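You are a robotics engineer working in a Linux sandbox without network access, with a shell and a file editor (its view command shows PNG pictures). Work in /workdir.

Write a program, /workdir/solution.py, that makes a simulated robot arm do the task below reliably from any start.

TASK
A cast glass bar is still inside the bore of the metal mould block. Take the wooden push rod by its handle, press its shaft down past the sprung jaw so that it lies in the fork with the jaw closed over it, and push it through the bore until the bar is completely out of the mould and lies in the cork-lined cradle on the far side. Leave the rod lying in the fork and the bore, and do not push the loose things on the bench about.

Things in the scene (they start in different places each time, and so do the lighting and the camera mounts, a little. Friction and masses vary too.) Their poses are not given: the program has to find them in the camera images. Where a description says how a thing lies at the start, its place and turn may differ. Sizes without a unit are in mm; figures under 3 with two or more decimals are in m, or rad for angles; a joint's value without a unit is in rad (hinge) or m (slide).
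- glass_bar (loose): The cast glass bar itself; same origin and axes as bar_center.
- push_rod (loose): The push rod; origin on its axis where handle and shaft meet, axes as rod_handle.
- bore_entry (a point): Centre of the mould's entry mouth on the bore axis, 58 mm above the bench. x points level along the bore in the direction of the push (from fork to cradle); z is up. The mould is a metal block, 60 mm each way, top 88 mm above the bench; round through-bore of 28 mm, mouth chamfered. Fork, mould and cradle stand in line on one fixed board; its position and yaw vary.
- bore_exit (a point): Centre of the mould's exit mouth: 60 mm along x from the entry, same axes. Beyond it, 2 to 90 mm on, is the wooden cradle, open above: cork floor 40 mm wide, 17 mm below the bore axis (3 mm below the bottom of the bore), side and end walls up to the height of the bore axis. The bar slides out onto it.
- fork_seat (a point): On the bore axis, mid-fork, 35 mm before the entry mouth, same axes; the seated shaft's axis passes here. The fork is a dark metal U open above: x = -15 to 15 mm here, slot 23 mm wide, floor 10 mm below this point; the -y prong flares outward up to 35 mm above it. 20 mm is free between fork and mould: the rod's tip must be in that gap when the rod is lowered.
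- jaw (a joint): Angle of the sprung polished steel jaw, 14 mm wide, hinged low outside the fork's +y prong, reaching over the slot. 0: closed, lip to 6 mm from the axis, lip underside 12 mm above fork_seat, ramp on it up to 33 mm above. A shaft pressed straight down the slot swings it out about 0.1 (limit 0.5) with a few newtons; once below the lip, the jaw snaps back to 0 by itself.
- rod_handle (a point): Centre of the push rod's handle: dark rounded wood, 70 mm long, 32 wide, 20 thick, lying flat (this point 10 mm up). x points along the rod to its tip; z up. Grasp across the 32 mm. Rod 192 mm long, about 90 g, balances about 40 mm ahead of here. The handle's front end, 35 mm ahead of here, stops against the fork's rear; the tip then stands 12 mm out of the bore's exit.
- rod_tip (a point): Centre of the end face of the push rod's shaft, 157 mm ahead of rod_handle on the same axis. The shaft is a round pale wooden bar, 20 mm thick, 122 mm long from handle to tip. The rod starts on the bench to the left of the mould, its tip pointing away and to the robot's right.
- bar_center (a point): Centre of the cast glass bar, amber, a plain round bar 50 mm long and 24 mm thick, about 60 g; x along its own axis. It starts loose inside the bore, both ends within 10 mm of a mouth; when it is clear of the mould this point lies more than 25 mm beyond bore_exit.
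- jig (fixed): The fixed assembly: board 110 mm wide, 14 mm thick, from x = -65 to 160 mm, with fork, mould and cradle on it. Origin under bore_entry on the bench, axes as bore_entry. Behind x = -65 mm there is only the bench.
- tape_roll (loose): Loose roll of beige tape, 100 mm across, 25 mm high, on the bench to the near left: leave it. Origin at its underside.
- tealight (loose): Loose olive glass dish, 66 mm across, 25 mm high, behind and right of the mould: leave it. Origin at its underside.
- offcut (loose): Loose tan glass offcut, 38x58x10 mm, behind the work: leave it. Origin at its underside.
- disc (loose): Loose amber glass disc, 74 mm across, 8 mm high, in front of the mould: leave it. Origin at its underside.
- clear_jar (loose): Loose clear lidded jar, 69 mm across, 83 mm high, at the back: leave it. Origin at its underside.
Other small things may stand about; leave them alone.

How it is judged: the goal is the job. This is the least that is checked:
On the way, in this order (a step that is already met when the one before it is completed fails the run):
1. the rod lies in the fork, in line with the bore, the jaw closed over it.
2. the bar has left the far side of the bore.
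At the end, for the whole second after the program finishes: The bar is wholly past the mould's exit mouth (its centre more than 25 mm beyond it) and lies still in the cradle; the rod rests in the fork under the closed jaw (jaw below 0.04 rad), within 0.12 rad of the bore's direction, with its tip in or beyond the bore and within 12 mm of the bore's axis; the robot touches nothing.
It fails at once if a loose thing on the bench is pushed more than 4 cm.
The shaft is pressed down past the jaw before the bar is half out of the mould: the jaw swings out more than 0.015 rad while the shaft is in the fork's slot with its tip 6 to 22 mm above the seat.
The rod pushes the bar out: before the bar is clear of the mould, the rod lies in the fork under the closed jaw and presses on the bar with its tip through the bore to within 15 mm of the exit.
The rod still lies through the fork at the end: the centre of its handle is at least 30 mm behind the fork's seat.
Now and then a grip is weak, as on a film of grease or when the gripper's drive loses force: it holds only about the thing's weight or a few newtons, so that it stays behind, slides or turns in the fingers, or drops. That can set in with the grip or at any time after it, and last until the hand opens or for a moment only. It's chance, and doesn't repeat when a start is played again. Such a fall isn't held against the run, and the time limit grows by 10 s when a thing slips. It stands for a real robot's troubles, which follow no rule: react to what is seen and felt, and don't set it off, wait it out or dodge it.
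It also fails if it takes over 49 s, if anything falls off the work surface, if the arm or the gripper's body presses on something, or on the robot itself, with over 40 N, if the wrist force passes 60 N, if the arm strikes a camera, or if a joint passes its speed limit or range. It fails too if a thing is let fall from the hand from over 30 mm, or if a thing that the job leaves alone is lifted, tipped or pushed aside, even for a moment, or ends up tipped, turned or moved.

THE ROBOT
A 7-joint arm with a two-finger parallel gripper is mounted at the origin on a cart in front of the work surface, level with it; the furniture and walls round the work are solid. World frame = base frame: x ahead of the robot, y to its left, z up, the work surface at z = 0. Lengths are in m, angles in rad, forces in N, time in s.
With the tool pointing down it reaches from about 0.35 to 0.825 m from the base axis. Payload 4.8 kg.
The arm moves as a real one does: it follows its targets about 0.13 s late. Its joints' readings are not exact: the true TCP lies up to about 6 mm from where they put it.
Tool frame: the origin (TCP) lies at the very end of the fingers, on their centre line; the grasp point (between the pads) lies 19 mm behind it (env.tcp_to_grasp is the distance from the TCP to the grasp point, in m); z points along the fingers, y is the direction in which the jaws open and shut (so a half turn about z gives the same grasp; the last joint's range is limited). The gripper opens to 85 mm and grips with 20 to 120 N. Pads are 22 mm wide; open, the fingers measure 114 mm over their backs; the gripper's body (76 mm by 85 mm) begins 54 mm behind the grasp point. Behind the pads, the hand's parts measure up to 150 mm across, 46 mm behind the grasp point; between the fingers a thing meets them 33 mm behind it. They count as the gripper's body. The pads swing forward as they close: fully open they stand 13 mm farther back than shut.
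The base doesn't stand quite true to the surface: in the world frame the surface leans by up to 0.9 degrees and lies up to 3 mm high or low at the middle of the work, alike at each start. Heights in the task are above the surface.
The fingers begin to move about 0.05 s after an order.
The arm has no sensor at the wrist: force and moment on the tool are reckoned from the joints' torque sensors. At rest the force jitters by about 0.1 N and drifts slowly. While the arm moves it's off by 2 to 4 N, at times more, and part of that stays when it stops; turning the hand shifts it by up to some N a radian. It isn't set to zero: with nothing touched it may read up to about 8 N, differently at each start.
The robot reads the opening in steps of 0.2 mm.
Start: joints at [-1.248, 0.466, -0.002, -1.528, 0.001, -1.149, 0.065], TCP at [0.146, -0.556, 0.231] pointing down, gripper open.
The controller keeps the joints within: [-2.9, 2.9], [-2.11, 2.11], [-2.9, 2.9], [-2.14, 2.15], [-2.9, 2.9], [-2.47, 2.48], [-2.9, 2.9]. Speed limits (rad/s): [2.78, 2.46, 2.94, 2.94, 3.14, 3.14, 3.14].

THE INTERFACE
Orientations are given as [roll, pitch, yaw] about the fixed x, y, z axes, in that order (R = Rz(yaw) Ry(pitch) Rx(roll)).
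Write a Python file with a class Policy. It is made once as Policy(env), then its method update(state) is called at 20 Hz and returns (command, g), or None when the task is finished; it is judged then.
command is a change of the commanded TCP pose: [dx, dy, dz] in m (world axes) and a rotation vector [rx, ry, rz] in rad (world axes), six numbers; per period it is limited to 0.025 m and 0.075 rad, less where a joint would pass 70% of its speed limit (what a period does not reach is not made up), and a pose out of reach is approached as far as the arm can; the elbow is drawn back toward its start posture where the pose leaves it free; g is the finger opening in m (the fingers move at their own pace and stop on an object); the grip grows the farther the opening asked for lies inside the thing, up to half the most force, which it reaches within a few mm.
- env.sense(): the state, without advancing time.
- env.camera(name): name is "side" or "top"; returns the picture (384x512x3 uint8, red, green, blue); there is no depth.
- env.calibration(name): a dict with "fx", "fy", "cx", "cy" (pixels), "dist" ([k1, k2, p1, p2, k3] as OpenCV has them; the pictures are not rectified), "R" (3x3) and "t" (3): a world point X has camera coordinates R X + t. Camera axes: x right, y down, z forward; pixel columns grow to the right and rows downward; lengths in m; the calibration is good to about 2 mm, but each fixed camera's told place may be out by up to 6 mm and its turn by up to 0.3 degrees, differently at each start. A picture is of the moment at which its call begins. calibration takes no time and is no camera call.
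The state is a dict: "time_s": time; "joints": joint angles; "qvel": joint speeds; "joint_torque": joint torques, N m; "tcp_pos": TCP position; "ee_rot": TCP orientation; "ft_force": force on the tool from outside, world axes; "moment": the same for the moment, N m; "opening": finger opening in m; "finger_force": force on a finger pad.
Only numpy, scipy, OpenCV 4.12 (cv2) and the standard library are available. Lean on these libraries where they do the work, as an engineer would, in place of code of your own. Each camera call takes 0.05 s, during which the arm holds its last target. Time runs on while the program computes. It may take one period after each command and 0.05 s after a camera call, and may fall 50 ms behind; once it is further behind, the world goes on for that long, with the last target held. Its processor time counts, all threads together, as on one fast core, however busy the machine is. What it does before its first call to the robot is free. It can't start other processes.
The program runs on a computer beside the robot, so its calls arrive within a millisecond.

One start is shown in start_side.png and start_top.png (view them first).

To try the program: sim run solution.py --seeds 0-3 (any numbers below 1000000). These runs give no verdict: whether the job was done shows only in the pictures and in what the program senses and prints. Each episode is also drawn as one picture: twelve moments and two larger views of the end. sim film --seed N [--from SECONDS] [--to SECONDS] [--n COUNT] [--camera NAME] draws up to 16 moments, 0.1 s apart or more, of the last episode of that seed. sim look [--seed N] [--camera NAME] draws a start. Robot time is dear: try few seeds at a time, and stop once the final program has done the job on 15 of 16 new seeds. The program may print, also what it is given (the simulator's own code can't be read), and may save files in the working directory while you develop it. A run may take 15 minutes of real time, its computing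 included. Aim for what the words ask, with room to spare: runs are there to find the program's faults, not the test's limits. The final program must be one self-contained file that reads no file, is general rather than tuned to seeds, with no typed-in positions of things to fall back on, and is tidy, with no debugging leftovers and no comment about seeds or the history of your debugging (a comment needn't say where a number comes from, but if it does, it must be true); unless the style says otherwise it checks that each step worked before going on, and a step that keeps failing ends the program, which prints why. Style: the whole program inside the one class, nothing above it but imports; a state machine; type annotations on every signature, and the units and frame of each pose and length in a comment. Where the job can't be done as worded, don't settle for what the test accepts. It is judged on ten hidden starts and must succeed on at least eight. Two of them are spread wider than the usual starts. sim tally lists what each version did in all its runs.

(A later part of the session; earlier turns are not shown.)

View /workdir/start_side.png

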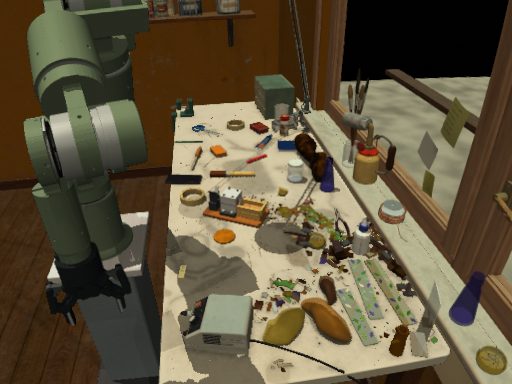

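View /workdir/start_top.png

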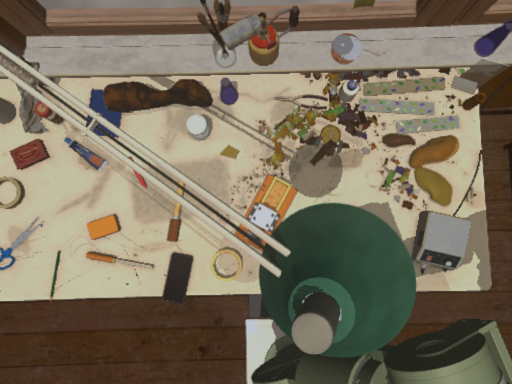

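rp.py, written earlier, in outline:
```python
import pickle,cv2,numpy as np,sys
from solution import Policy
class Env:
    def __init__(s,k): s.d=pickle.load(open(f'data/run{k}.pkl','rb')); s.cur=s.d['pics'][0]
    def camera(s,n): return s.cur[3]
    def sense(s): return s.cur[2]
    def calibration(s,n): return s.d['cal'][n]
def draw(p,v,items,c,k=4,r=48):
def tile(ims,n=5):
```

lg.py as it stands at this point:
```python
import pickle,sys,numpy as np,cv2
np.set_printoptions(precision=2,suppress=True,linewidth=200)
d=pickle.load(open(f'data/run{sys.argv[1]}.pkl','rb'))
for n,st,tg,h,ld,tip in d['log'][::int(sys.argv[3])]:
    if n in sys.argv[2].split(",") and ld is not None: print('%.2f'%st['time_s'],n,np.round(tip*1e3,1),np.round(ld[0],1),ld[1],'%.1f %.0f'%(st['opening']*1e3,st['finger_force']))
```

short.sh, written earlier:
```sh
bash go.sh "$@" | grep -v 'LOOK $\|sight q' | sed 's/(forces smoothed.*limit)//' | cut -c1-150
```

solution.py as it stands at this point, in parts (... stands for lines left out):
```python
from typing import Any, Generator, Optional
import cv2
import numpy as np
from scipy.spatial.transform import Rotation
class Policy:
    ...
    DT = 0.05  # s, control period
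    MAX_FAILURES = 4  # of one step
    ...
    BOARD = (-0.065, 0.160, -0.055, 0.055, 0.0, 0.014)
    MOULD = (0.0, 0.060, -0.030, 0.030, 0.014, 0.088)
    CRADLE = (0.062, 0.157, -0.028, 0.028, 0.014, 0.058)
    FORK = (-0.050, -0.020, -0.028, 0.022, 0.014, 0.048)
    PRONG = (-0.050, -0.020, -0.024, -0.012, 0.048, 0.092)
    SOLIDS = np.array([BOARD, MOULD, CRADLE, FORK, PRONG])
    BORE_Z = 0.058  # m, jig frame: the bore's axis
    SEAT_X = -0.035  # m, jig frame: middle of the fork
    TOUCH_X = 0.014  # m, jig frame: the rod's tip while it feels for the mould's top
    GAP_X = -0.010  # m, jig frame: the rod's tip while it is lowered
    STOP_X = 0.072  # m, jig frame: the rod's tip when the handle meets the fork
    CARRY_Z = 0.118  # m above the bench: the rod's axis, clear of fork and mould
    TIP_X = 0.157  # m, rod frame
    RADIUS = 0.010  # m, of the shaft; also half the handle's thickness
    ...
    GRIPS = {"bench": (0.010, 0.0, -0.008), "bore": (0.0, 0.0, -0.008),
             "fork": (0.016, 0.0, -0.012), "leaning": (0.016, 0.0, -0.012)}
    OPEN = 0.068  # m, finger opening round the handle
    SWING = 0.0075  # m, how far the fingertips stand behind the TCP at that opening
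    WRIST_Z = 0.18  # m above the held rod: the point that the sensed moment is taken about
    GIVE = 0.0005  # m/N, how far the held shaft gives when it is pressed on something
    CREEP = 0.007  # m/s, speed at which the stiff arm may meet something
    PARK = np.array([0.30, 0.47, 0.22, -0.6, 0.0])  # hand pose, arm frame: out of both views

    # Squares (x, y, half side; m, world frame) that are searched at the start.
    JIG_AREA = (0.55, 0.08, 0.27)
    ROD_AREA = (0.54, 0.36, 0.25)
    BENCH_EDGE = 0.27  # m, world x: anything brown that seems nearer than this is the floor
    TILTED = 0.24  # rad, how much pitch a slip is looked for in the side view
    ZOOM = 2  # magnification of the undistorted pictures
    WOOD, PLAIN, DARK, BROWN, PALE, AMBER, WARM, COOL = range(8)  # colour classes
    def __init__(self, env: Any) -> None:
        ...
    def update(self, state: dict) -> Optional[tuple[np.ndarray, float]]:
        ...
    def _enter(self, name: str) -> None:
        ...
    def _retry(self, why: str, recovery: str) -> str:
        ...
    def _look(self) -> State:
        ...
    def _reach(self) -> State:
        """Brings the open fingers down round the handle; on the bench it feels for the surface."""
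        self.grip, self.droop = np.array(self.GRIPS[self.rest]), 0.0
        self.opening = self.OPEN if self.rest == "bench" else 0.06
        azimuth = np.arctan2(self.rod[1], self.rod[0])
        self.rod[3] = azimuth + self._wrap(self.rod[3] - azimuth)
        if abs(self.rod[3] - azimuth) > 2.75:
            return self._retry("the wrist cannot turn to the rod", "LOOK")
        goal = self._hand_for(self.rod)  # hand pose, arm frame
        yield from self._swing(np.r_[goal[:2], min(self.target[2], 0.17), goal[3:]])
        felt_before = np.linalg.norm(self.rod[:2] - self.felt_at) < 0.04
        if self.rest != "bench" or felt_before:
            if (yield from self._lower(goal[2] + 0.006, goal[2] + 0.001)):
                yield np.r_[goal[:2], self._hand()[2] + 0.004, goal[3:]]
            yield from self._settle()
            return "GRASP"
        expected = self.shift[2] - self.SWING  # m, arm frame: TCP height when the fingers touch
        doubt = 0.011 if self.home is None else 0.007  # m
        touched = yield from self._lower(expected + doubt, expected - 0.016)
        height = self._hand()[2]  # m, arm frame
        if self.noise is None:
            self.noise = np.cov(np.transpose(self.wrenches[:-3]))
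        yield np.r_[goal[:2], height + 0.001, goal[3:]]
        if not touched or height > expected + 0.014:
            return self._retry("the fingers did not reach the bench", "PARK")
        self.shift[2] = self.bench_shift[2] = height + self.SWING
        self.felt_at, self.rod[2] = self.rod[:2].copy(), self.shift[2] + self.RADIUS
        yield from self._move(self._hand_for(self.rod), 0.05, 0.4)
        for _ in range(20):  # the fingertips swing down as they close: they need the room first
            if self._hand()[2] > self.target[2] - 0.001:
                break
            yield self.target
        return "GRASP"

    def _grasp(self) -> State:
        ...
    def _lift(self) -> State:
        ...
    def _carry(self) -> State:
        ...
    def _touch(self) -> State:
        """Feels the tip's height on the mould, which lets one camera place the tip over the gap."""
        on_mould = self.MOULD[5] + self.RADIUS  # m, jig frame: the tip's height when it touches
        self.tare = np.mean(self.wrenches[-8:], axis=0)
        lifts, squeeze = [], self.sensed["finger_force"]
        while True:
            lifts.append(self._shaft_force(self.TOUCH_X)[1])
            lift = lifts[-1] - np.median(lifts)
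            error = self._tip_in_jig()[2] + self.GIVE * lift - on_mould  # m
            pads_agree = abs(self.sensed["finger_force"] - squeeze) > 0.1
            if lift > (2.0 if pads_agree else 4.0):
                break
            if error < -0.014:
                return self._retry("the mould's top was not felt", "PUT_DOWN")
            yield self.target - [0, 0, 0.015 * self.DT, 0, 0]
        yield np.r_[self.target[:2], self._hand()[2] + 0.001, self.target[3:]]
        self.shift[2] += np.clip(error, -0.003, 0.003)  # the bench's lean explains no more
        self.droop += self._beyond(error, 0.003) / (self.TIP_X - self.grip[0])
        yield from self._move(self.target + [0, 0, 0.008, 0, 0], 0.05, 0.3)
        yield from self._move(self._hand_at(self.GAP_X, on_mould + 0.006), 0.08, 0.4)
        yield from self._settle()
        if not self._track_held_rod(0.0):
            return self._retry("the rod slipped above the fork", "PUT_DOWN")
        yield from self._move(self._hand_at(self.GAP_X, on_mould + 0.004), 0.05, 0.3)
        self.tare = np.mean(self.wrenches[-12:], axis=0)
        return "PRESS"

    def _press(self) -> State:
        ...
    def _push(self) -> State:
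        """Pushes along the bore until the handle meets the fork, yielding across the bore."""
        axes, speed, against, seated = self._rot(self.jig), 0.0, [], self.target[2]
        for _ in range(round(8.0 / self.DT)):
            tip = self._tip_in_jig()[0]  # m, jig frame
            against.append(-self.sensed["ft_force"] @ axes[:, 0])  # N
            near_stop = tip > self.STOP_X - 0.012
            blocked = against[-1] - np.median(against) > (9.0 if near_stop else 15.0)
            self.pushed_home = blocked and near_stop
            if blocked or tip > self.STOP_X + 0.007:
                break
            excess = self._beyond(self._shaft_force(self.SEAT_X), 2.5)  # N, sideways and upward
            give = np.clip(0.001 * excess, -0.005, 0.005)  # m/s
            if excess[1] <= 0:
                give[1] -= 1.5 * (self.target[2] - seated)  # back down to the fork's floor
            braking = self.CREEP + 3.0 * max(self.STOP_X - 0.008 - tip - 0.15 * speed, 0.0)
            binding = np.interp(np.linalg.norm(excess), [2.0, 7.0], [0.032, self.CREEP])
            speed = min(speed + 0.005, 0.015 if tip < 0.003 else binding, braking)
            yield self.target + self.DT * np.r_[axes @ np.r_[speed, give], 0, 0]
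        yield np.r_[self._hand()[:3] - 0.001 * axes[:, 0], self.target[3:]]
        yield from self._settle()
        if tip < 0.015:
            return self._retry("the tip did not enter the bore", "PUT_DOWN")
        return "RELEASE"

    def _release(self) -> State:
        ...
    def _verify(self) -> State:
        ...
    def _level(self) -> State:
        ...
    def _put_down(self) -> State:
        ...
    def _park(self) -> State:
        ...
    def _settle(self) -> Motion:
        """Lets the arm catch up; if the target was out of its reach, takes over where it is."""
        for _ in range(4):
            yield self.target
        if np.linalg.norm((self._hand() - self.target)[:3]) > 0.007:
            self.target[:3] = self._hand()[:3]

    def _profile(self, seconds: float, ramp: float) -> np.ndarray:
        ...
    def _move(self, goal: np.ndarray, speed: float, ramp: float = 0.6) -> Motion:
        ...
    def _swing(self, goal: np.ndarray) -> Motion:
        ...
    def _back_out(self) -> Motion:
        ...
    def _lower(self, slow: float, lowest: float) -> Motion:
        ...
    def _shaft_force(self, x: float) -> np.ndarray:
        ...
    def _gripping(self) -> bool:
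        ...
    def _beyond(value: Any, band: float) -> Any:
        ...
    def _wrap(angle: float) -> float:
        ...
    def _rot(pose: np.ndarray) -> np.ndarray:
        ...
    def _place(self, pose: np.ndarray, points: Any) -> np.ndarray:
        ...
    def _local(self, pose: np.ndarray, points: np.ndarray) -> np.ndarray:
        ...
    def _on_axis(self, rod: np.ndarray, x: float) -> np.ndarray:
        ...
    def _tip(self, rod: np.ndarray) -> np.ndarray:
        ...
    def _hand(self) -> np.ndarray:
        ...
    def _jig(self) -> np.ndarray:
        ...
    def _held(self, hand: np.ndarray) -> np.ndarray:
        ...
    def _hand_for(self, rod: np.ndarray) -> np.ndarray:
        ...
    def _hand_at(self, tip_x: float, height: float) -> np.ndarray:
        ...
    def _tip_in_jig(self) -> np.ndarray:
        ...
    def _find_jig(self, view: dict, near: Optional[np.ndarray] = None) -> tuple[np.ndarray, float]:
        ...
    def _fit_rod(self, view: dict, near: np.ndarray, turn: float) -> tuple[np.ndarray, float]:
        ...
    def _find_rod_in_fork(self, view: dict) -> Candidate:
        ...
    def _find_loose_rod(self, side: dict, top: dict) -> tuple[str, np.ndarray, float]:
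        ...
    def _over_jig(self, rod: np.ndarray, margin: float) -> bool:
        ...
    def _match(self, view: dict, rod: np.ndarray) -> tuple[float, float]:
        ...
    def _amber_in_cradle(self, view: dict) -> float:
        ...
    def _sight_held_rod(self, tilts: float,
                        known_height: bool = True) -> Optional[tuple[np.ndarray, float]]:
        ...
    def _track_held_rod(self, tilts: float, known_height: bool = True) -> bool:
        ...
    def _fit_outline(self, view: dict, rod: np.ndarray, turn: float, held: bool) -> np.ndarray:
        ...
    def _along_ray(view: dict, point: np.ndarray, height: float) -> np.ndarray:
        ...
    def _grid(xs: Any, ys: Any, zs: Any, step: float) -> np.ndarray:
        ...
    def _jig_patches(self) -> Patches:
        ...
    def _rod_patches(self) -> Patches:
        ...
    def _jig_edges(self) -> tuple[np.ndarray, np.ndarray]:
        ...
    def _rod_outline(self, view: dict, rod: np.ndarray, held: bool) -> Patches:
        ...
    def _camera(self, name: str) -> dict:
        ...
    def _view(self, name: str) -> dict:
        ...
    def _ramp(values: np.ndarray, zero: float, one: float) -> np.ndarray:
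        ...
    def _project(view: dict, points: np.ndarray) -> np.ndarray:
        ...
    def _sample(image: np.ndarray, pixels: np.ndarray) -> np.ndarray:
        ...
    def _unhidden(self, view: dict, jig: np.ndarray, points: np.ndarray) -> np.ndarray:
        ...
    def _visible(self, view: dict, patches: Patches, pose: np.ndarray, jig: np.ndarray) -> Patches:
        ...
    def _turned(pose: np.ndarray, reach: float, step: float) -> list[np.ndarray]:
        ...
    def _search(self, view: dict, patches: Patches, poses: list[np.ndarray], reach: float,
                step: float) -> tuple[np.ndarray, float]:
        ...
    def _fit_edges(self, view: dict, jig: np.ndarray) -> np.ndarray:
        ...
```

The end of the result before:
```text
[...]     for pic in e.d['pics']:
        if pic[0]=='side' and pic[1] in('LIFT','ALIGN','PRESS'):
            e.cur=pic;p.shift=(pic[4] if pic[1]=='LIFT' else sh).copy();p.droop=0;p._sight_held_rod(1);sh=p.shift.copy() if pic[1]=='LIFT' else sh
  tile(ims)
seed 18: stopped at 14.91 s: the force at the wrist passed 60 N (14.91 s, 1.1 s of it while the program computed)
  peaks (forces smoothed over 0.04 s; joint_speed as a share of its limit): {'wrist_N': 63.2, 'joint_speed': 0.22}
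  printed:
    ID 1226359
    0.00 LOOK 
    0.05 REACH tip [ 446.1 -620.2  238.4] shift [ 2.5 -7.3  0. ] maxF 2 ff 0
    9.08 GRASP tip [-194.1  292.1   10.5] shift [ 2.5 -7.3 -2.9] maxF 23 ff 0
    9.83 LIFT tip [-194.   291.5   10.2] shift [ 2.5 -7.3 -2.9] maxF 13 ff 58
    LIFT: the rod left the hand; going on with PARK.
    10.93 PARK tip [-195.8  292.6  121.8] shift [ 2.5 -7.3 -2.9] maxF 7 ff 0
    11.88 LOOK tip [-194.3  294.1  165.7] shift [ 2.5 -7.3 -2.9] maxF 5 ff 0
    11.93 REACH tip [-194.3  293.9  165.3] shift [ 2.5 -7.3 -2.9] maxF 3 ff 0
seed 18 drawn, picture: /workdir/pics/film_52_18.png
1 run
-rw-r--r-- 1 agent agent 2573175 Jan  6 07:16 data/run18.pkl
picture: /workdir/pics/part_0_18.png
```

```bash
cd /workdir && cat > t18.py <<'P'
from rp import *
e=Env(18);p=Policy(e)
for n,st,tg,h,ld,tip in e.d['log']:
    if st['time_s']>9.6 and (st['time_s']<11.2 or st['time_s']>14.0): print('%.2f'%st['time_s'],n,tg[:3]*1e3,h[:3]*1e3,h[3],st['ft_force'],'%.1f %.0f'%(st['opening']*1e3,st['finger_force']))
ims=[]
p.jig=e.d['jig']
P=e.d['pics'];print([(x[0],x[1],x[2]['time_s']) for x in P])
h0=[l for l in e.d['log'] if l[0]=='LIFT'][0][3]
for a,b in ((0,1),(len(P)-2,len(P)-1)):
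    e.cur=P[a];s=p._view('side');e.cur=P[b];t=p._view('top')
    if a: p.home=h0;p.let_go=h0[:2]
    r=p._find_loose_rod(s,t);print(r, p._fit_rod(t,r[1],.16))
    for v in(s,t):
        O=p._rod_outline(v,r[1],False);X=p._place(r[1],np.r_[O[0][0]+O[1][0],O[2][0]+O[3][0]]/2)
        ims.append(draw(p,v,[X],p._place(r[1],[.05,0,0]),k=4,r=70))
tile(ims,2)
P
python3 t18.py
```

View /workdir/z.png

```text
9.63 GRASP [549.128 423.852   0.973] [550.091 423.985   1.578] -0.8339875612016445 [-1.047 -3.273  1.791] 31.0 58
9.68 GRASP [549.128 423.852   1.078] [549.778 423.817   1.591] -0.834143426271913 [-0.775 -2.599  1.692] 30.8 58
9.73 GRASP [549.128 423.852   1.091] [549.51  423.658   1.594] -0.8341164524777577 [-1.776 -2.784  2.131] 30.8 58
9.78 GRASP [549.128 423.852   1.094] [549.361 423.545   1.6  ] -0.8341072020006303 [-1.801 -1.979  2.373] 30.8 58
9.83 GRASP [549.128 423.852   1.1  ] [549.243 423.449   1.605] -0.8340932199702555 [-1.62  -1.932  2.176] 30.8 58
9.88 LIFT [549.128 423.852   1.206] [549.148 423.37    1.613] -0.8341053658113335 [-1.839 -2.695  1.605] 30.8 58
9.93 LIFT [549.128 423.852   1.713] [549.052 423.294   1.62 ] -0.8341071380569084 [-1.632 -2.584  1.699] 30.8 58
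9.98 LIFT [549.128 423.852   3.035] [548.901 423.166   1.629] -0.8340946790881126 [-1.385 -2.876  1.817] 30.8 58
10.03 LIFT [549.128 423.852   5.614] [548.584 422.922   1.639] -0.8340503431779319 [-0.545 -2.113  1.837] 30.8 58
10.08 LIFT [549.128 423.852   9.814] [548.044 422.499   1.813] -0.8340279579511543 [-2.137 -2.916 -0.225] 30.8 58
10.13 LIFT [549.128 423.852  15.842] [547.502 422.126   2.913] -0.8340849118279159 [-1.024 -2.371 -1.806] 30.8 58
10.18 LIFT [549.128 423.852  23.698] [547.027 421.784   5.486] -0.8340970057566646 [-0.921 -4.128 -2.957] 30.8 58
10.23 LIFT [549.128 423.852  33.175] [546.695 421.452  10.074] -0.834119064901252 [-1.142 -2.271 -1.667] 30.8 58
10.28 LIFT [549.128 423.852  43.909] [546.629 421.263  17.014] -0.8341515471088773 [-2.916 -2.78  -1.662] 30.8 58
10.33 LIFT [549.128 423.852  55.352] [546.94  421.294  26.373] -0.8342306593735022 [-1.494 -3.072 -2.605] 30.8 58
10.38 LIFT [549.128 423.852  66.795] [547.642 421.564  37.827] -0.8343431538248438 [-2.421 -3.848 -1.866] 30.8 58
10.43 LIFT [549.128 423.852  77.529] [548.588 421.965  50.588] -0.834508034654048 [-1.749 -1.511 -1.829] 30.8 58
10.48 LIFT [549.128 423.852  87.007] [549.608 422.38   63.791] -0.8347227874202823 [-0.953 -3.541 -0.223] 30.8 58
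10.53 LIFT [549.128 423.852  94.863] [550.55 422.72  76.59] -0.834925173953996 [-5.18  -4.307 -2.578] 30.2 61
10.58 LIFT [549.128 423.852 100.891] [551.501 423.1    88.292] -0.8352045039618367 [-2.066 -2.896 -0.907] 30.2 65
10.63 LIFT [549.128 423.852 105.091] [552.201 423.374  98.256] -0.8354379579453334 [-2.421 -1.927 -0.982] 31.7 17
10.68 LIFT [549.128 423.852 107.67 ] [552.387 423.963 105.838] -0.835015054916738 [ 0.613 -2.727  0.933] 31.7 12
10.73 LIFT [549.128 423.852 108.992] [551.993 424.751 110.709] -0.8340787752244317 [-1.711 -3.508 -0.436] 31.7 9
10.78 LIFT [549.128 423.852 109.499] [551.169 425.356 112.975] -0.8330549415992874 [-0.703 -2.787  0.525] 30.2 0
10.83 LIFT [549.128 423.852 109.605] [550.162 425.521 113.27 ] -0.8322569942188549 [-1.18  -2.566  0.095] 22.3 0
10.88 LIFT [549.128 423.852 109.605] [549.411 425.483 113.274] -0.8317594941954332 [-0.85  -1.897  2.11 ] 14.1 0
10.93 LIFT [549.128 423.852 109.605] [548.974 425.31  113.023] -0.8315687980764093 [-1.046 -1.33   1.732] 6.0 0
10.98 PARK [549.128 423.852 109.605] [548.68  425.097 112.504] -0.8315234221943485 [-1.074 -3.645 -0.262] 0.4 0
11.03 PARK [549.128 423.852 109.605] [548.415 424.878 111.78 ] -0.831556114875427 [-0.028 -3.184  0.311] 6.2 0
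11.08 PARK [549.128 423.852 109.605] [548.322 424.481 110.993] -0.8319715295144902 [ 0.427 -3.962  1.068] 13.7 0
11.13 PARK [549.128 423.852 109.605] [548.336 424.027 110.291] -0.8325215980068194 [-1.213 -3.391  0.393] 21.2 0
11.18 PARK [549.128 423.852 109.605] [548.384 423.644 109.755] -0.8330139744283651 [-1.601 -3.978  0.507] 28.7 0
14.05 REACH [537.059 469.788  11.074] [533.744 468.712  12.321] -0.8774115124746948 [-2.966 -4.501 -0.358] 68.1 0
14.10 REACH [537.059 469.788   8.187] [534.002 468.392   8.096] -0.8775826461598 [-1.188 -4.622  0.3  ] 68.1 0
14.15 REACH [537.059 469.788   5.805] [534.419 468.395   5.191] -0.8776665692472481 [ 0.372 -3.164  1.269] 68.1 0
14.20 REACH [537.059 469.788   3.84 ] [534.909 468.634   3.209] -0.8776698060763707 [-1.069 -4.416  0.396] 68.1 0
14.25 REACH [537.059 469.788   2.219] [535.37  468.97    1.755] -0.8776139998239982 [-1.502 -2.579  1.831] 68.1 0
14.30 REACH [537.059 469.788   0.882] [535.725 469.259   0.507] -0.8775622806739918 [-1.31  -4.072  0.945] 68.1 0
14.35 REACH [537.059 469.788  -0.222] [535.927 469.41   -0.748] -0.8775231057368401 [-0.695 -4.208  1.081] 68.1 0
14.40 REACH [537.059 469.788  -1.132] [535.966 469.399  -2.11 ] -0.877517471472726 [-1.035 -4.361  0.034] 68.1 0
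14.45 REACH [537.059 469.788  -1.883] [535.867 469.252  -3.57 ] -0.8775258407310552 [-1.315 -3.439  0.64 ] 68.1 0
14.50 REACH [537.059 469.788  -2.502] [535.674 469.023  -5.055] -0.8775421544666864 [-1.767 -2.988  0.382] 68.1 0
14.55 REACH [537.059 469.788  -3.014] [535.441 468.77   -6.471] -0.877558835465936 [-0.667 -2.57  -0.055] 68.1 0
14.60 REACH [537.059 469.788  -3.435] [535.222 468.541  -7.719] -0.8775811304352977 [-1.736 -1.551  0.498] 68.1 0
14.65 REACH [537.059 469.788  -3.785] [535.047 468.358  -8.741] -0.8775894988605547 [-1.737 -1.961  1.541] 68.1 0
14.70 REACH [537.059 469.788  -4.135] [534.943 468.24   -9.5  ] -0.8776002587748782 [-1.96  -2.777 -0.031] 68.1 0
14.75 REACH [537.059 469.788  -4.485] [534.928 468.196  -9.958] -0.8776435117653484 [-3.509 -2.896  9.814] 68.1 5
14.80 REACH [537.059 469.788  -8.958] [534.927 468.146 -10.078] -0.8778146989172223 [-5.12  -1.51  20.337] 68.1 11
14.85 REACH [537.059 469.788  -8.902] [535.045 468.222 -10.241] -0.8778434221464562 [-12.381  -6.123  42.479] 68.1 21
14.90 REACH [537.059 469.788  -8.652] [535.08  468.204 -10.469] -0.8777746254199067 [-19.064  -6.421  77.351] 68.1 39
[('side', 'LOOK', 0.05), ('top', 'LOOK', 0.2333), ('side', 'LOOK', 11.9333), ('top', 'LOOK', 11.9833)]
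('bench', array([ 0.54 ,  0.439,  0.01 , -0.843,  0.   ]), np.float64(0.9267796675364176)) (array([ 0.544,  0.427,  0.01 , -0.826,  0.   ]), np.float64(0.805302212635676))
('bench', array([ 0.528,  0.484,  0.01 , -0.875,  0.   ]), np.float64(0.9311651190121969)) (array([ 0.534,  0.472,  0.01 , -0.877,  0.   ]), np.float64(0.697537233432134))
```

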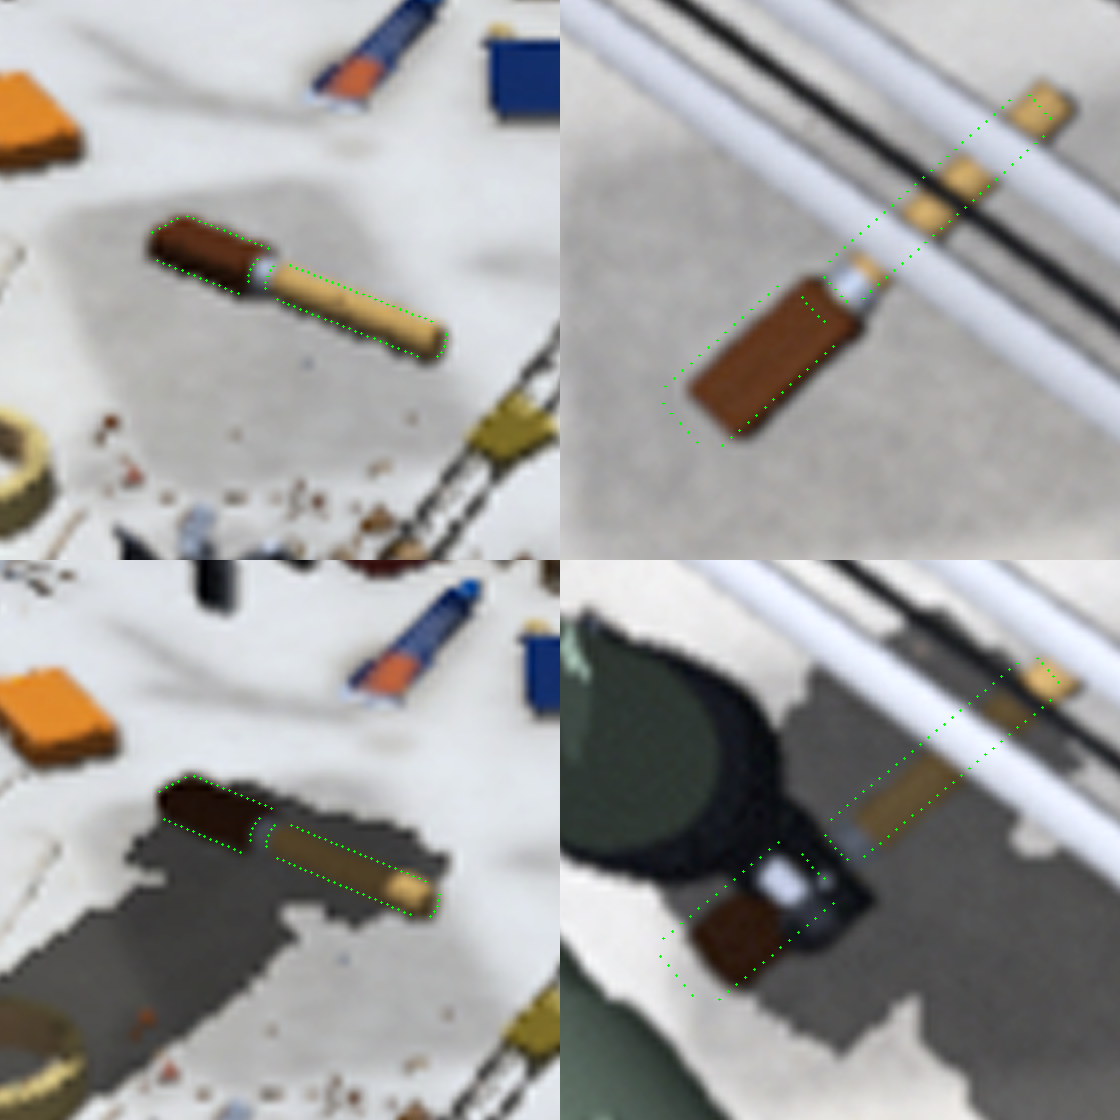

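```bash
cd /workdir && cat > ov.py <<'P'
import pickle,glob,numpy as np,sys
import cv2
np.set_printoptions(precision=1,suppress=True,linewidth=200)
for f in (sorted(glob.glob('data/run*.pkl')) if len(sys.argv)<2 else ['data/run%s.pkl'%k for k in sys.argv[1:]]):
    L=pickle.load(open(f,'rb'))['log']
    segs=[];cur=[]
    for l in L:
        if l[0]=='REACH': cur.append(l)
        elif cur: segs.append(cur);cur=[]
    if cur: segs.append(cur)
    for s in segs:
        try:
            t=np.array([l[1]['time_s'] for l in s]);tg=np.array([l[2][2] for l in s])*1e3;h=np.array([l[3][2] for l in s])*1e3
        except Exception as e: continue
        low=tg<tg.min()+40
        v=-np.gradient(h,t)
        hm=h.min()
        print(f,'%.1f'%t[0],'lowest %.1f'%hm,'overshoot %.1f'%(tg-h)[low].max(),'speed at 12,9,6,3,1 above',np.array([v[np.argmax(h<hm+k)] for k in(12,9,6,3,1)]),'F %.0f'%max(np.linalg.norm(l[1]['ft_force']) for l in s))
P
python3 ov.py; python3 - <<'P'
import pickle,numpy as np
L=pickle.load(open('/workdir/data/run18.pkl','rb'))['log']
for n,st,tg,h,*_ in L[::2]:
    if 5.2<st['time_s']<9.2 or 12.8<st['time_s']<14.2: print('%.2f %.1f %.1f %.1f'%(st['time_s'],tg[2]*1e3,h[2]*1e3,st['ft_force'][2]))
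P
```

```text
data/run0.pkl 0.6 lowest -9.4 overshoot 8.2 speed at 12,9,6,3,1 above [6.3 4.3 7.  6.9 7.1] F 19
data/run1.pkl 0.6 lowest -11.5 overshoot 7.7 speed at 12,9,6,3,1 above [8.5 6.6 6.9 7.1 7. ] F 28
data/run10.pkl 0.8 lowest -10.8 overshoot 8.7 speed at 12,9,6,3,1 above [10.6  8.9  6.8  7.   7. ] F 24
data/run11.pkl 0.5 lowest -10.6 overshoot 7.6 speed at 12,9,6,3,1 above [9.  6.2 7.2 7.  7. ] F 28
data/run12.pkl 0.7 lowest -10.9 overshoot 6.8 speed at 12,9,6,3,1 above [9.1 6.1 7.1 7.  7. ] F 30
data/run12.pkl 18.4 lowest -10.9 overshoot 7.8 speed at 12,9,6,3,1 above [28.6 15.5  8.   6.9  7. ] F 31
data/run12.pkl 34.6 lowest 12.7 overshoot -0.4 speed at 12,9,6,3,1 above [26.7 24.4 14.1  8.8  5.6] F 6
data/run13.pkl 0.9 lowest -10.3 overshoot 7.3 speed at 12,9,6,3,1 above [8.6 6.2 7.2 7.  7. ] F 28
data/run13.pkl 20.9 lowest 9.0 overshoot -0.1 speed at 12,9,6,3,1 above [26.4 25.8 19.7  7.7  8.2] F 8
data/run13.pkl 33.9 lowest 45.4 overshoot -0.4 speed at 12,9,6,3,1 above [26.4 27.7 22.6  6.6  8.1] F 8
data/run13.pkl 40.8 lowest 45.5 overshoot -0.5 speed at 12,9,6,3,1 above [26.5 27.6 22.5  6.5  8. ] F 8
data/run14.pkl 0.7 lowest -10.3 overshoot 6.7 speed at 12,9,6,3,1 above [8.5 6.2 7.2 7.  7. ] F 25
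data/run14.pkl 16.3 lowest -10.4 overshoot 7.6 speed at 12,9,6,3,1 above [28.2 15.7  8.   6.9  7. ] F 28
data/run15.pkl 0.7 lowest -10.0 overshoot 6.6 speed at 12,9,6,3,1 above [7.7 6.3 7.3 6.9 7.1] F 27
data/run15.pkl 26.5 lowest -10.1 overshoot 7.9 speed at 12,9,6,3,1 above [29.7 26.1 16.2  9.   8.4] F 30
data/run16.pkl 0.7 lowest -10.9 overshoot 6.5 speed at 12,9,6,3,1 above [8.8 6.3 7.1 7.  7. ] F 36
data/run16.pkl 20.7 lowest 12.6 overshoot -0.5 speed at 12,9,6,3,1 above [26.2 23.7 12.4  8.4  6.5] F 6
data/run17.pkl 1.1 lowest -8.9 overshoot 7.0 speed at 12,9,6,3,1 above [10.8  8.4  7.   6.9  7.1] F 25
data/run17.pkl 28.7 lowest 46.8 overshoot -0.4 speed at 12,9,6,3,1 above [23.3 23.4 14.3  8.3  7. ] F 6
data/run18.pkl 1.0 lowest -10.4 overshoot 7.6 speed at 12,9,6,3,1 above [7.3 5.9 7.1 7.  7. ] F 23
data/run18.pkl 12.4 lowest -10.5 overshoot 5.5 speed at 12,9,6,3,1 above [25.  28.2 29.  22.7 12.2] F 80
data/run2.pkl 0.6 lowest -9.6 overshoot 8.3 speed at 12,9,6,3,1 above [6.3 4.6 7.  6.9 7. ] F 18
data/run3.pkl 0.8 lowest -10.0 overshoot 7.5 speed at 12,9,6,3,1 above [4.  6.4 7.3 6.9 7.1] F 29
data/run4.pkl 0.8 lowest -10.2 overshoot 6.5 speed at 12,9,6,3,1 above [8.4 6.4 7.3 7.  7. ] F 34
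data/run4.pkl 14.9 lowest -10.6 overshoot 7.5 speed at 12,9,6,3,1 above [25.4 13.5  8.2  6.8  7.1] F 33
data/run4.pkl 33.2 lowest -10.3 overshoot 7.6 speed at 12,9,6,3,1 above [25.7 18.   6.   7.2  6.9] F 35
data/run5.pkl 0.8 lowest -8.8 overshoot 7.1 speed at 12,9,6,3,1 above [14.5  8.2  6.8  6.9  7. ] F 24
data/run5.pkl 25.6 lowest 46.9 overshoot -0.5 speed at 12,9,6,3,1 above [24.6 19.5  8.5  8.7  6.8] F 5
data/run7.pkl 0.7 lowest -9.9 overshoot 8.0 speed at 12,9,6,3,1 above [7.2 6.6 7.2 6.9 7. ] F 20
data/run8.pkl 0.7 lowest -9.5 overshoot 7.3 speed at 12,9,6,3,1 above [6.4 7.3 7.2 6.9 7. ] F 32
data/run9.pkl 0.6 lowest -9.3 overshoot 7.4 speed at 12,9,6,3,1 above [12.8  7.2  7.2  6.9  7.1] F 24
5.28 58.8 92.2 0.8
5.38 40.5 66.2 -0.6
5.48 28.1 44.3 -0.3
5.58 19.6 28.8 0.2
5.68 13.8 20.1 0.4
5.78 9.9 16.2 -0.6
5.88 7.2 13.9 0.1
5.98 5.4 11.1 1.2
6.08 4.1 7.9 0.4
6.18 3.3 5.1 -0.6
6.28 2.6 3.3 0.6
6.38 1.9 2.2 0.9
6.48 1.2 1.5 1.3
6.58 0.5 0.7 1.5
6.68 -0.2 0.3 2.9
6.78 -0.9 0.2 0.8
6.88 -1.6 -0.4 0.7
6.98 -2.3 -1.1 1.4
7.08 -3.0 -1.7 1.5
7.18 -3.7 -2.3 2.4
7.28 -4.4 -2.9 2.3
7.38 -5.1 -3.6 2.4
7.48 -5.8 -4.3 1.0
7.58 -6.5 -5.0 -0.4
7.68 -7.2 -5.7 1.0
7.78 -7.9 -6.4 1.6
7.88 -8.6 -7.1 1.5
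7.98 -9.3 -7.8 1.9
8.08 -10.0 -8.5 1.8
8.18 -10.7 -9.2 1.4
8.28 -11.4 -9.9 1.6
8.38 -12.1 -10.4 18.2
8.48 -9.4 -10.4 16.6
8.58 -8.5 -10.3 11.0
8.68 -6.0 -10.2 4.7
8.78 -2.9 -10.0 0.9
8.88 -1.2 -8.1 -0.7
8.98 -0.9 -4.2 -1.3
9.08 -0.9 -0.6 -1.3
9.18 -0.9 0.8 0.2
12.90 157.0 150.3 1.7
13.00 157.0 149.2 0.3
13.10 157.0 148.2 0.1
13.20 155.2 148.3 -0.3
13.30 146.5 148.4 -0.3
13.40 130.7 146.7 1.7
13.50 108.0 135.2 2.7
13.60 83.0 112.5 1.9
13.70 58.0 85.7 2.0
13.80 37.7 58.9 -0.9
13.90 24.0 35.4 1.5
14.00 14.6 18.2 -1.0
14.10 8.2 8.1 0.3
```

```bash
cd /workdir && python3 - <<'P'
s=open('solution.py').read()
def r(a,b):
    global s
    assert s.count(a)==1,a
    s=s.replace(a,b)
r('''        """Lets the arm catch up; if the target was out of its reach, takes over where it is."""
        for _ in range(4):
            yield self.target
        if np.linalg.norm((self._hand() - self.target)[:3]) > 0.007:
            self.target[:3] = self._hand()[:3]
''','''        """Lets the arm catch up; if it stays short of the target, takes over where it is."""
        for waited in range(1, 25):
            yield self.target
            if waited >= 4 and np.linalg.norm((self._hand() - self.target)[:3]) < 0.007:
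                return
        self.target[:3] = self._hand()[:3]

    def _back_off(self, heading: np.ndarray, clearance: float) -> np.ndarray:
        """Hand pose (arm frame) `clearance` m short of a contact met while moving along `heading`."""
        lead = max((self.target - self._hand())[:3] @ heading, 0.0015)  # m, of target over hand
        return self.target - np.r_[(lead + clearance) * heading, 0, 0]
''')
r('''Hand pose (arm frame) `clearance` m short of a contact met while moving along `heading`.''','''Hand pose (arm frame) `clearance` m short of a contact met on the given heading.''')
r('''yield np.r_[goal[:2], self._hand()[2] + 0.004, goal[3:]]''','''yield self._back_off(self.DOWN, 0.004)''')
r('''yield np.r_[goal[:2], height + 0.001, goal[3:]]''','''yield self._back_off(self.DOWN, 0.001)''')
r('''yield np.r_[self.target[:2], self._hand()[2] + 0.001, self.target[3:]]''','''yield self._back_off(self.DOWN, 0.001)''')
r('''yield np.r_[self._hand()[:3] - 0.001 * axes[:, 0], self.target[3:]]''','''yield self._back_off(axes[:, 0], 0.001)''')
r('''    PARK = np.array(''','''    DOWN = np.array([0.0, 0.0, -1.0])  # direction, arm frame
    PARK = np.array(''')
open('solution.py','w').write(s)
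P
awk 'length>100{print FILENAME": "FNR": "length}' solution.py; bash short.sh 18
```

```text
seed 18: stopped at 49.00 s: out of time (49.0 s, 1.05 s of it while the program computed)
  peaks : {'wrist_N': 31.26, 'joint_speed': 0.25}
    0.05 REACH tip [ 446.  -620.1  238.4] shift [ 2.5 -7.4  0. ] maxF 2 ff 0
    9.07 GRASP tip [-194.1  292.1   10.5] shift [ 2.5 -7.4 -2.9] maxF 23 ff 0
    9.82 LIFT tip [-194.   291.5   10.2] shift [ 2.5 -7.4 -2.9] maxF 13 ff 58
    11.02 CARRY tip [-197.4  294.1  120.4] shift [ 0.6 -9.1 -2.9] maxF 5 ff 58
    13.62 TOUCH tip [ 15.5  -0.5 116.7] shift [ -3.7 -11.6  -2.9] maxF 5 ff 58
    17.32 PRESS tip [ -7.2  -3.9 104. ] shift [-0.7 -9.9 -5.9] maxF 8 ff 58
    PRESS: the shaft does not lie in the fork; going on with PUT_DOWN.
    21.62 PUT_DOWN tip [-10.2  10.2  56.2] shift [-0.7 -9.9 -5.9] maxF 14 ff 60
    26.72 PARK tip [-192.8  294.2   19.3] shift [-0.7 -9.9 -5.9] maxF 24 ff 62
    28.02 LOOK tip [-192.3  294.2  167.9] shift [-0.7 -9.9 -5.9] maxF 22 ff 0
    28.07 REACH tip [-191.6  289.7  163.5] shift [ 2.5 -7.4 -2.9] maxF 5 ff 0
    31.45 GRASP tip [-189.7  295.6   11.7] shift [ 2.5 -7.4 -2.9] maxF 6 ff 0
    32.20 LIFT tip [-189.6  295.8   10.3] shift [ 2.5 -7.4 -2.9] maxF 33 ff 56
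    33.40 CARRY tip [-190.1  298.7  119.9] shift [ 0.1 -9.5 -2.9] maxF 33 ff 58
    36.00 TOUCH tip [ 16.   -0.9 116. ] shift [ -3.  -11.3  -2.9] maxF 5 ff 58
    39.55 PRESS tip [ -7.8  -2.5 104.6] shift [ -1.3 -10.3  -4.5] maxF 7 ff 59
    PRESS: the shaft does not lie in the fork; going on with PUT_DOWN.
    44.40 PUT_DOWN tip [-10.    7.2  55.7] shift [ -1.3 -10.3  -4.5] maxF 12 ff 61
1 run
```

```bash
cd /workdir && python3 lg.py 18 PRESS 2 | head -50; cat > t18.py <<'P'
from rp import *
e=Env(sys.argv[1]);p=Policy(e)
p.jig=e.d['jig'];P=e.d['pics'];print(p.jig,[(x[0],x[1],x[2]['time_s']) for x in P])
ims=[]
e.cur=P[0];s=p._view('side');e.cur=P[1];t=p._view('top')
print(p._find_jig(s),p._find_jig(t,p.jig))
for v,j in((s,p.jig),(t,p._find_jig(t,p.jig)[0])):
    X=p._place(j,p._jig_edges()[0]);ims.append(draw(p,v,[X[p._unhidden(v,j,X)]],p._place(j,[.04,0,.04]),k=4,r=70))
fo=p._fit_outline
def f(view,pose,a,held):
    r=fo(view,pose,a,held);O=p._rod_outline(view,r,held);X=p._place(r,np.r_[O[0][0]+O[1][0],O[2][0]+O[3][0]]/2)
    ims.append(draw(p,view,[X[p._unhidden(view,p.jig,X)]],p._place(r,[.08,0,0]),k=4,r=70));return r
p._fit_outline=f
for pic in P[2:6]:
    e.cur=pic;p.shift=pic[4].copy();print(pic[1],p._sight_held_rod(.24 if pic[1] in('LIFT','CARRY') else 0))
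tile(ims,3)
P
python3 t18.py 18
```

View /workdir/z.png

```text
17.42 PRESS [ -7.8  -4.6 102.6] [ 2.4 -2.1  0.1] [0.24 0.04] 30.8 58
17.52 PRESS [ -8.   -5.3 101.4] [ 1.7 -1.4  0.6] [ 0.02 -0.17] 30.8 58
17.62 PRESS [ -8.4  -6.  100.2] [ 1.5 -2.8  1.1] [0.16 0.13] 30.8 58
17.72 PRESS [-9.2 -3.6 98.2] [ 1.8 -3.2 -0.6] [0.04 0.21] 30.8 58
17.82 PRESS [-9.8 -1.8 95.8] [ 2.8 -2.2  1.3] [0.05 0.13] 30.8 58
17.92 PRESS [-10.1  -0.4  93.4] [ 1.8 -2.6  2. ] [0.51 1.6 ] 30.8 58
18.02 PRESS [-10.4   0.9  91.1] [ 2.4 -0.9  2.8] [1.03 2.66] 30.8 57
18.12 PRESS [-10.7   2.5  89. ] [ 4.  -1.5  4.3] [1.78 3.27] 30.8 57
18.22 PRESS [-10.9   4.   86.9] [ 1.6 -0.4  3.4] [2.98 3.27] 30.8 57
18.32 PRESS [-10.7   4.8  84.7] [1.4 2.4 4. ] [3.87 3.35] 30.8 57
18.42 PRESS [-10.3   4.6  82.1] [1.2 2.1 3.8] [ 2.48 -0.15] 30.6 59
18.52 PRESS [-9.9  3.3 79.1] [0.7 2.3 5.5] [1.91 3.64] 30.6 60
18.62 PRESS [-9.6  2.6 76.3] [ 2.5 -0.1  7. ] [5.04 6.71] 30.6 60
18.72 PRESS [-9.5  2.6 74.7] [2.7 2.7 4.3] [5.51 6.95] 30.6 60
18.82 PRESS [-9.4  2.5 73.6] [1.4 5.1 7.7] [6.05 6.47] 30.6 60
18.92 PRESS [-9.5  2.2 72.5] [1.2 6.7 6.1] [5.12 6.06] 30.6 60
19.02 PRESS [-9.6  1.8 71.5] [-4.4  9.7  7.2] [10.24  8.2 ] 30.6 61
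19.12 PRESS [-9.7  1.6 70.6] [ 0.7 10.9  8.4] [11.84  7.26] 30.6 61
19.22 PRESS [-9.6  2.2 70. ] [-0.5  1.6  6. ] [5.94 5.03] 30.6 60
19.32 PRESS [-9.6  2.9 69.4] [2.  0.3 6.6] [5.23 5.8 ] 30.6 60
19.42 PRESS [-9.5  3.8 68.7] [ 3.  -0.8  5.5] [0.71 6.26] 30.6 60
19.52 PRESS [-9.5  4.8 68.1] [ 2.3 -3.8  4.2] [-0.54  5.67] 30.6 60
19.62 PRESS [-9.6  5.8 67.6] [ 2.1 -6.6  4.3] [-1.16  4.26] 30.6 60
19.72 PRESS [-9.6  7.6 67.2] [ 1.  -4.1  4.4] [-1.76  5.3 ] 30.6 60
19.82 PRESS [-9.5  8.5 66.6] [-1.5 -3.6  4.6] [-1.3   6.13] 30.6 60
19.92 PRESS [-9.5  8.9 65.8] [ 2.  -3.7  5.4] [-0.07  5.26] 30.6 60
20.02 PRESS [-9.5  9.1 65. ] [ 1.5 -2.2  5.7] [-0.21  6.15] 30.6 60
20.12 PRESS [-9.6  9.3 64.1] [ 2.  -2.9  5.2] [-0.6   5.83] 30.6 60
20.22 PRESS [-9.6  9.5 63.2] [ 2.4 -3.2  5.3] [-0.2   5.96] 30.6 60
20.32 PRESS [-9.6  9.7 62.4] [ 2.6 -2.2  5. ] [-0.58  5.7 ] 30.6 60
20.42 PRESS [-9.6  9.8 61.5] [ 2.6 -2.   6.4] [-0.46  5.51] 30.6 60
20.52 PRESS [-9.6 10.3 60.7] [ 1.4 -0.9  6.4] [-0.44  6.72] 30.6 60
20.62 PRESS [-9.6 10.5 59.9] [ 0.4 -3.   5.6] [1.05 6.96] 30.6 60
20.72 PRESS [-9.6 10.6 59. ] [ 0.9 -2.5  5.1] [-0.29  6.52] 30.6 60
20.82 PRESS [-9.5 11.  58.2] [ 1.9 -1.5  4.8] [0.91 6.6 ] 30.6 60
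20.92 PRESS [-9.5 10.9 57.4] [ 2.  -2.9  3.6] [-0.36  6.23] 30.6 60
21.02 PRESS [-9.4 11.4 56.6] [ 0.5 -1.7  2.8] [0.59 6.  ] 30.6 60
21.12 PRESS [-9.4 11.2 55.7] [ 1.5 -2.2  4.5] [-0.67  5.65] 30.6 60
21.22 PRESS [-9.6 11.7 54.8] [ 2.4 -3.6  4.8] [0.43 5.9 ] 30.6 60
21.32 PRESS [-9.8 11.6 54. ] [ 0.6 -1.5  5.5] [-0.29  5.77] 30.6 60
21.42 PRESS [-9.8 11.6 54. ] [ 0.7 -2.3  5.2] [-0.18  5.59] 30.6 60
21.52 PRESS [-10.   10.5  54.7] [-0.6 -1.9  4.4] [1.28 5.19] 30.6 60
21.62 PRESS [-10.2  10.2  56.2] [ 0.4 -2.4  0.7] [0.16 3.12] 30.6 60
39.60 PRESS [ -8.2  -1.7 104.6] [ 1.3 -0.6  0.8] [0.03 0.09] 30.8 59
39.70 PRESS [ -8.7  -0.9 104.6] [ 2.1 -3.4 -0.1] [0.32 0.27] 30.8 59
39.80 PRESS [ -8.6  -0.  103.9] [ 3.8 -2.8  0.8] [-0.2   0.06] 30.8 59
39.90 PRESS [ -8.3   0.7 101.8] [ 3.4 -2.5 -0.8] [0.04 0.12] 30.8 59
40.00 PRESS [-7.9  1.1 99. ] [ 3.5 -2.   0.6] [0.15 0.17] 30.8 59
40.10 PRESS [-8.6  0.6 95.3] [ 2.3 -1.5  1. ] [0.15 0.11] 30.8 59
40.20 PRESS [-9.6  0.6 92.1] [ 4.1 -1.2  3.4] [1.97 2.91] 30.8 58
[ 0.492  0.007  0.    -1.042  0.   ] [('side', 'LOOK', 0.05), ('top', 'LOOK', 0.1), ('side', 'LIFT', 11.0167), ('side', 'CARRY', 13.1667), ('side', 'TOUCH', 16.8667), ('side', 'PRESS', 21.6167), ('side', 'LOOK', 28.0667), ('top', 'LOOK', 28.1167), ('side', 'LIFT', 33.4), ('side', 'CARRY', 35.6), ('side', 'TOUCH', 39.15), ('side', 'PRESS', 44.4)]
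(array([ 0.492,  0.007,  0.   , -1.035,  0.   ]), np.float64(0.9413851764467027)) (array([ 0.496,  0.026,  0.   , -1.048,  0.   ]), np.float64(0.8120200369093153))
LIFT (array([ 0.002, -0.001,  0.   ]), 0.0)
CARRY (array([0.001, 0.003, 0.   ]), np.float64(0.108))
TOUCH (array([ 0.017, -0.015,  0.   ]), 0.0)
PRESS (array([-0.008,  0.018,  0.   ]), 0.0)
```

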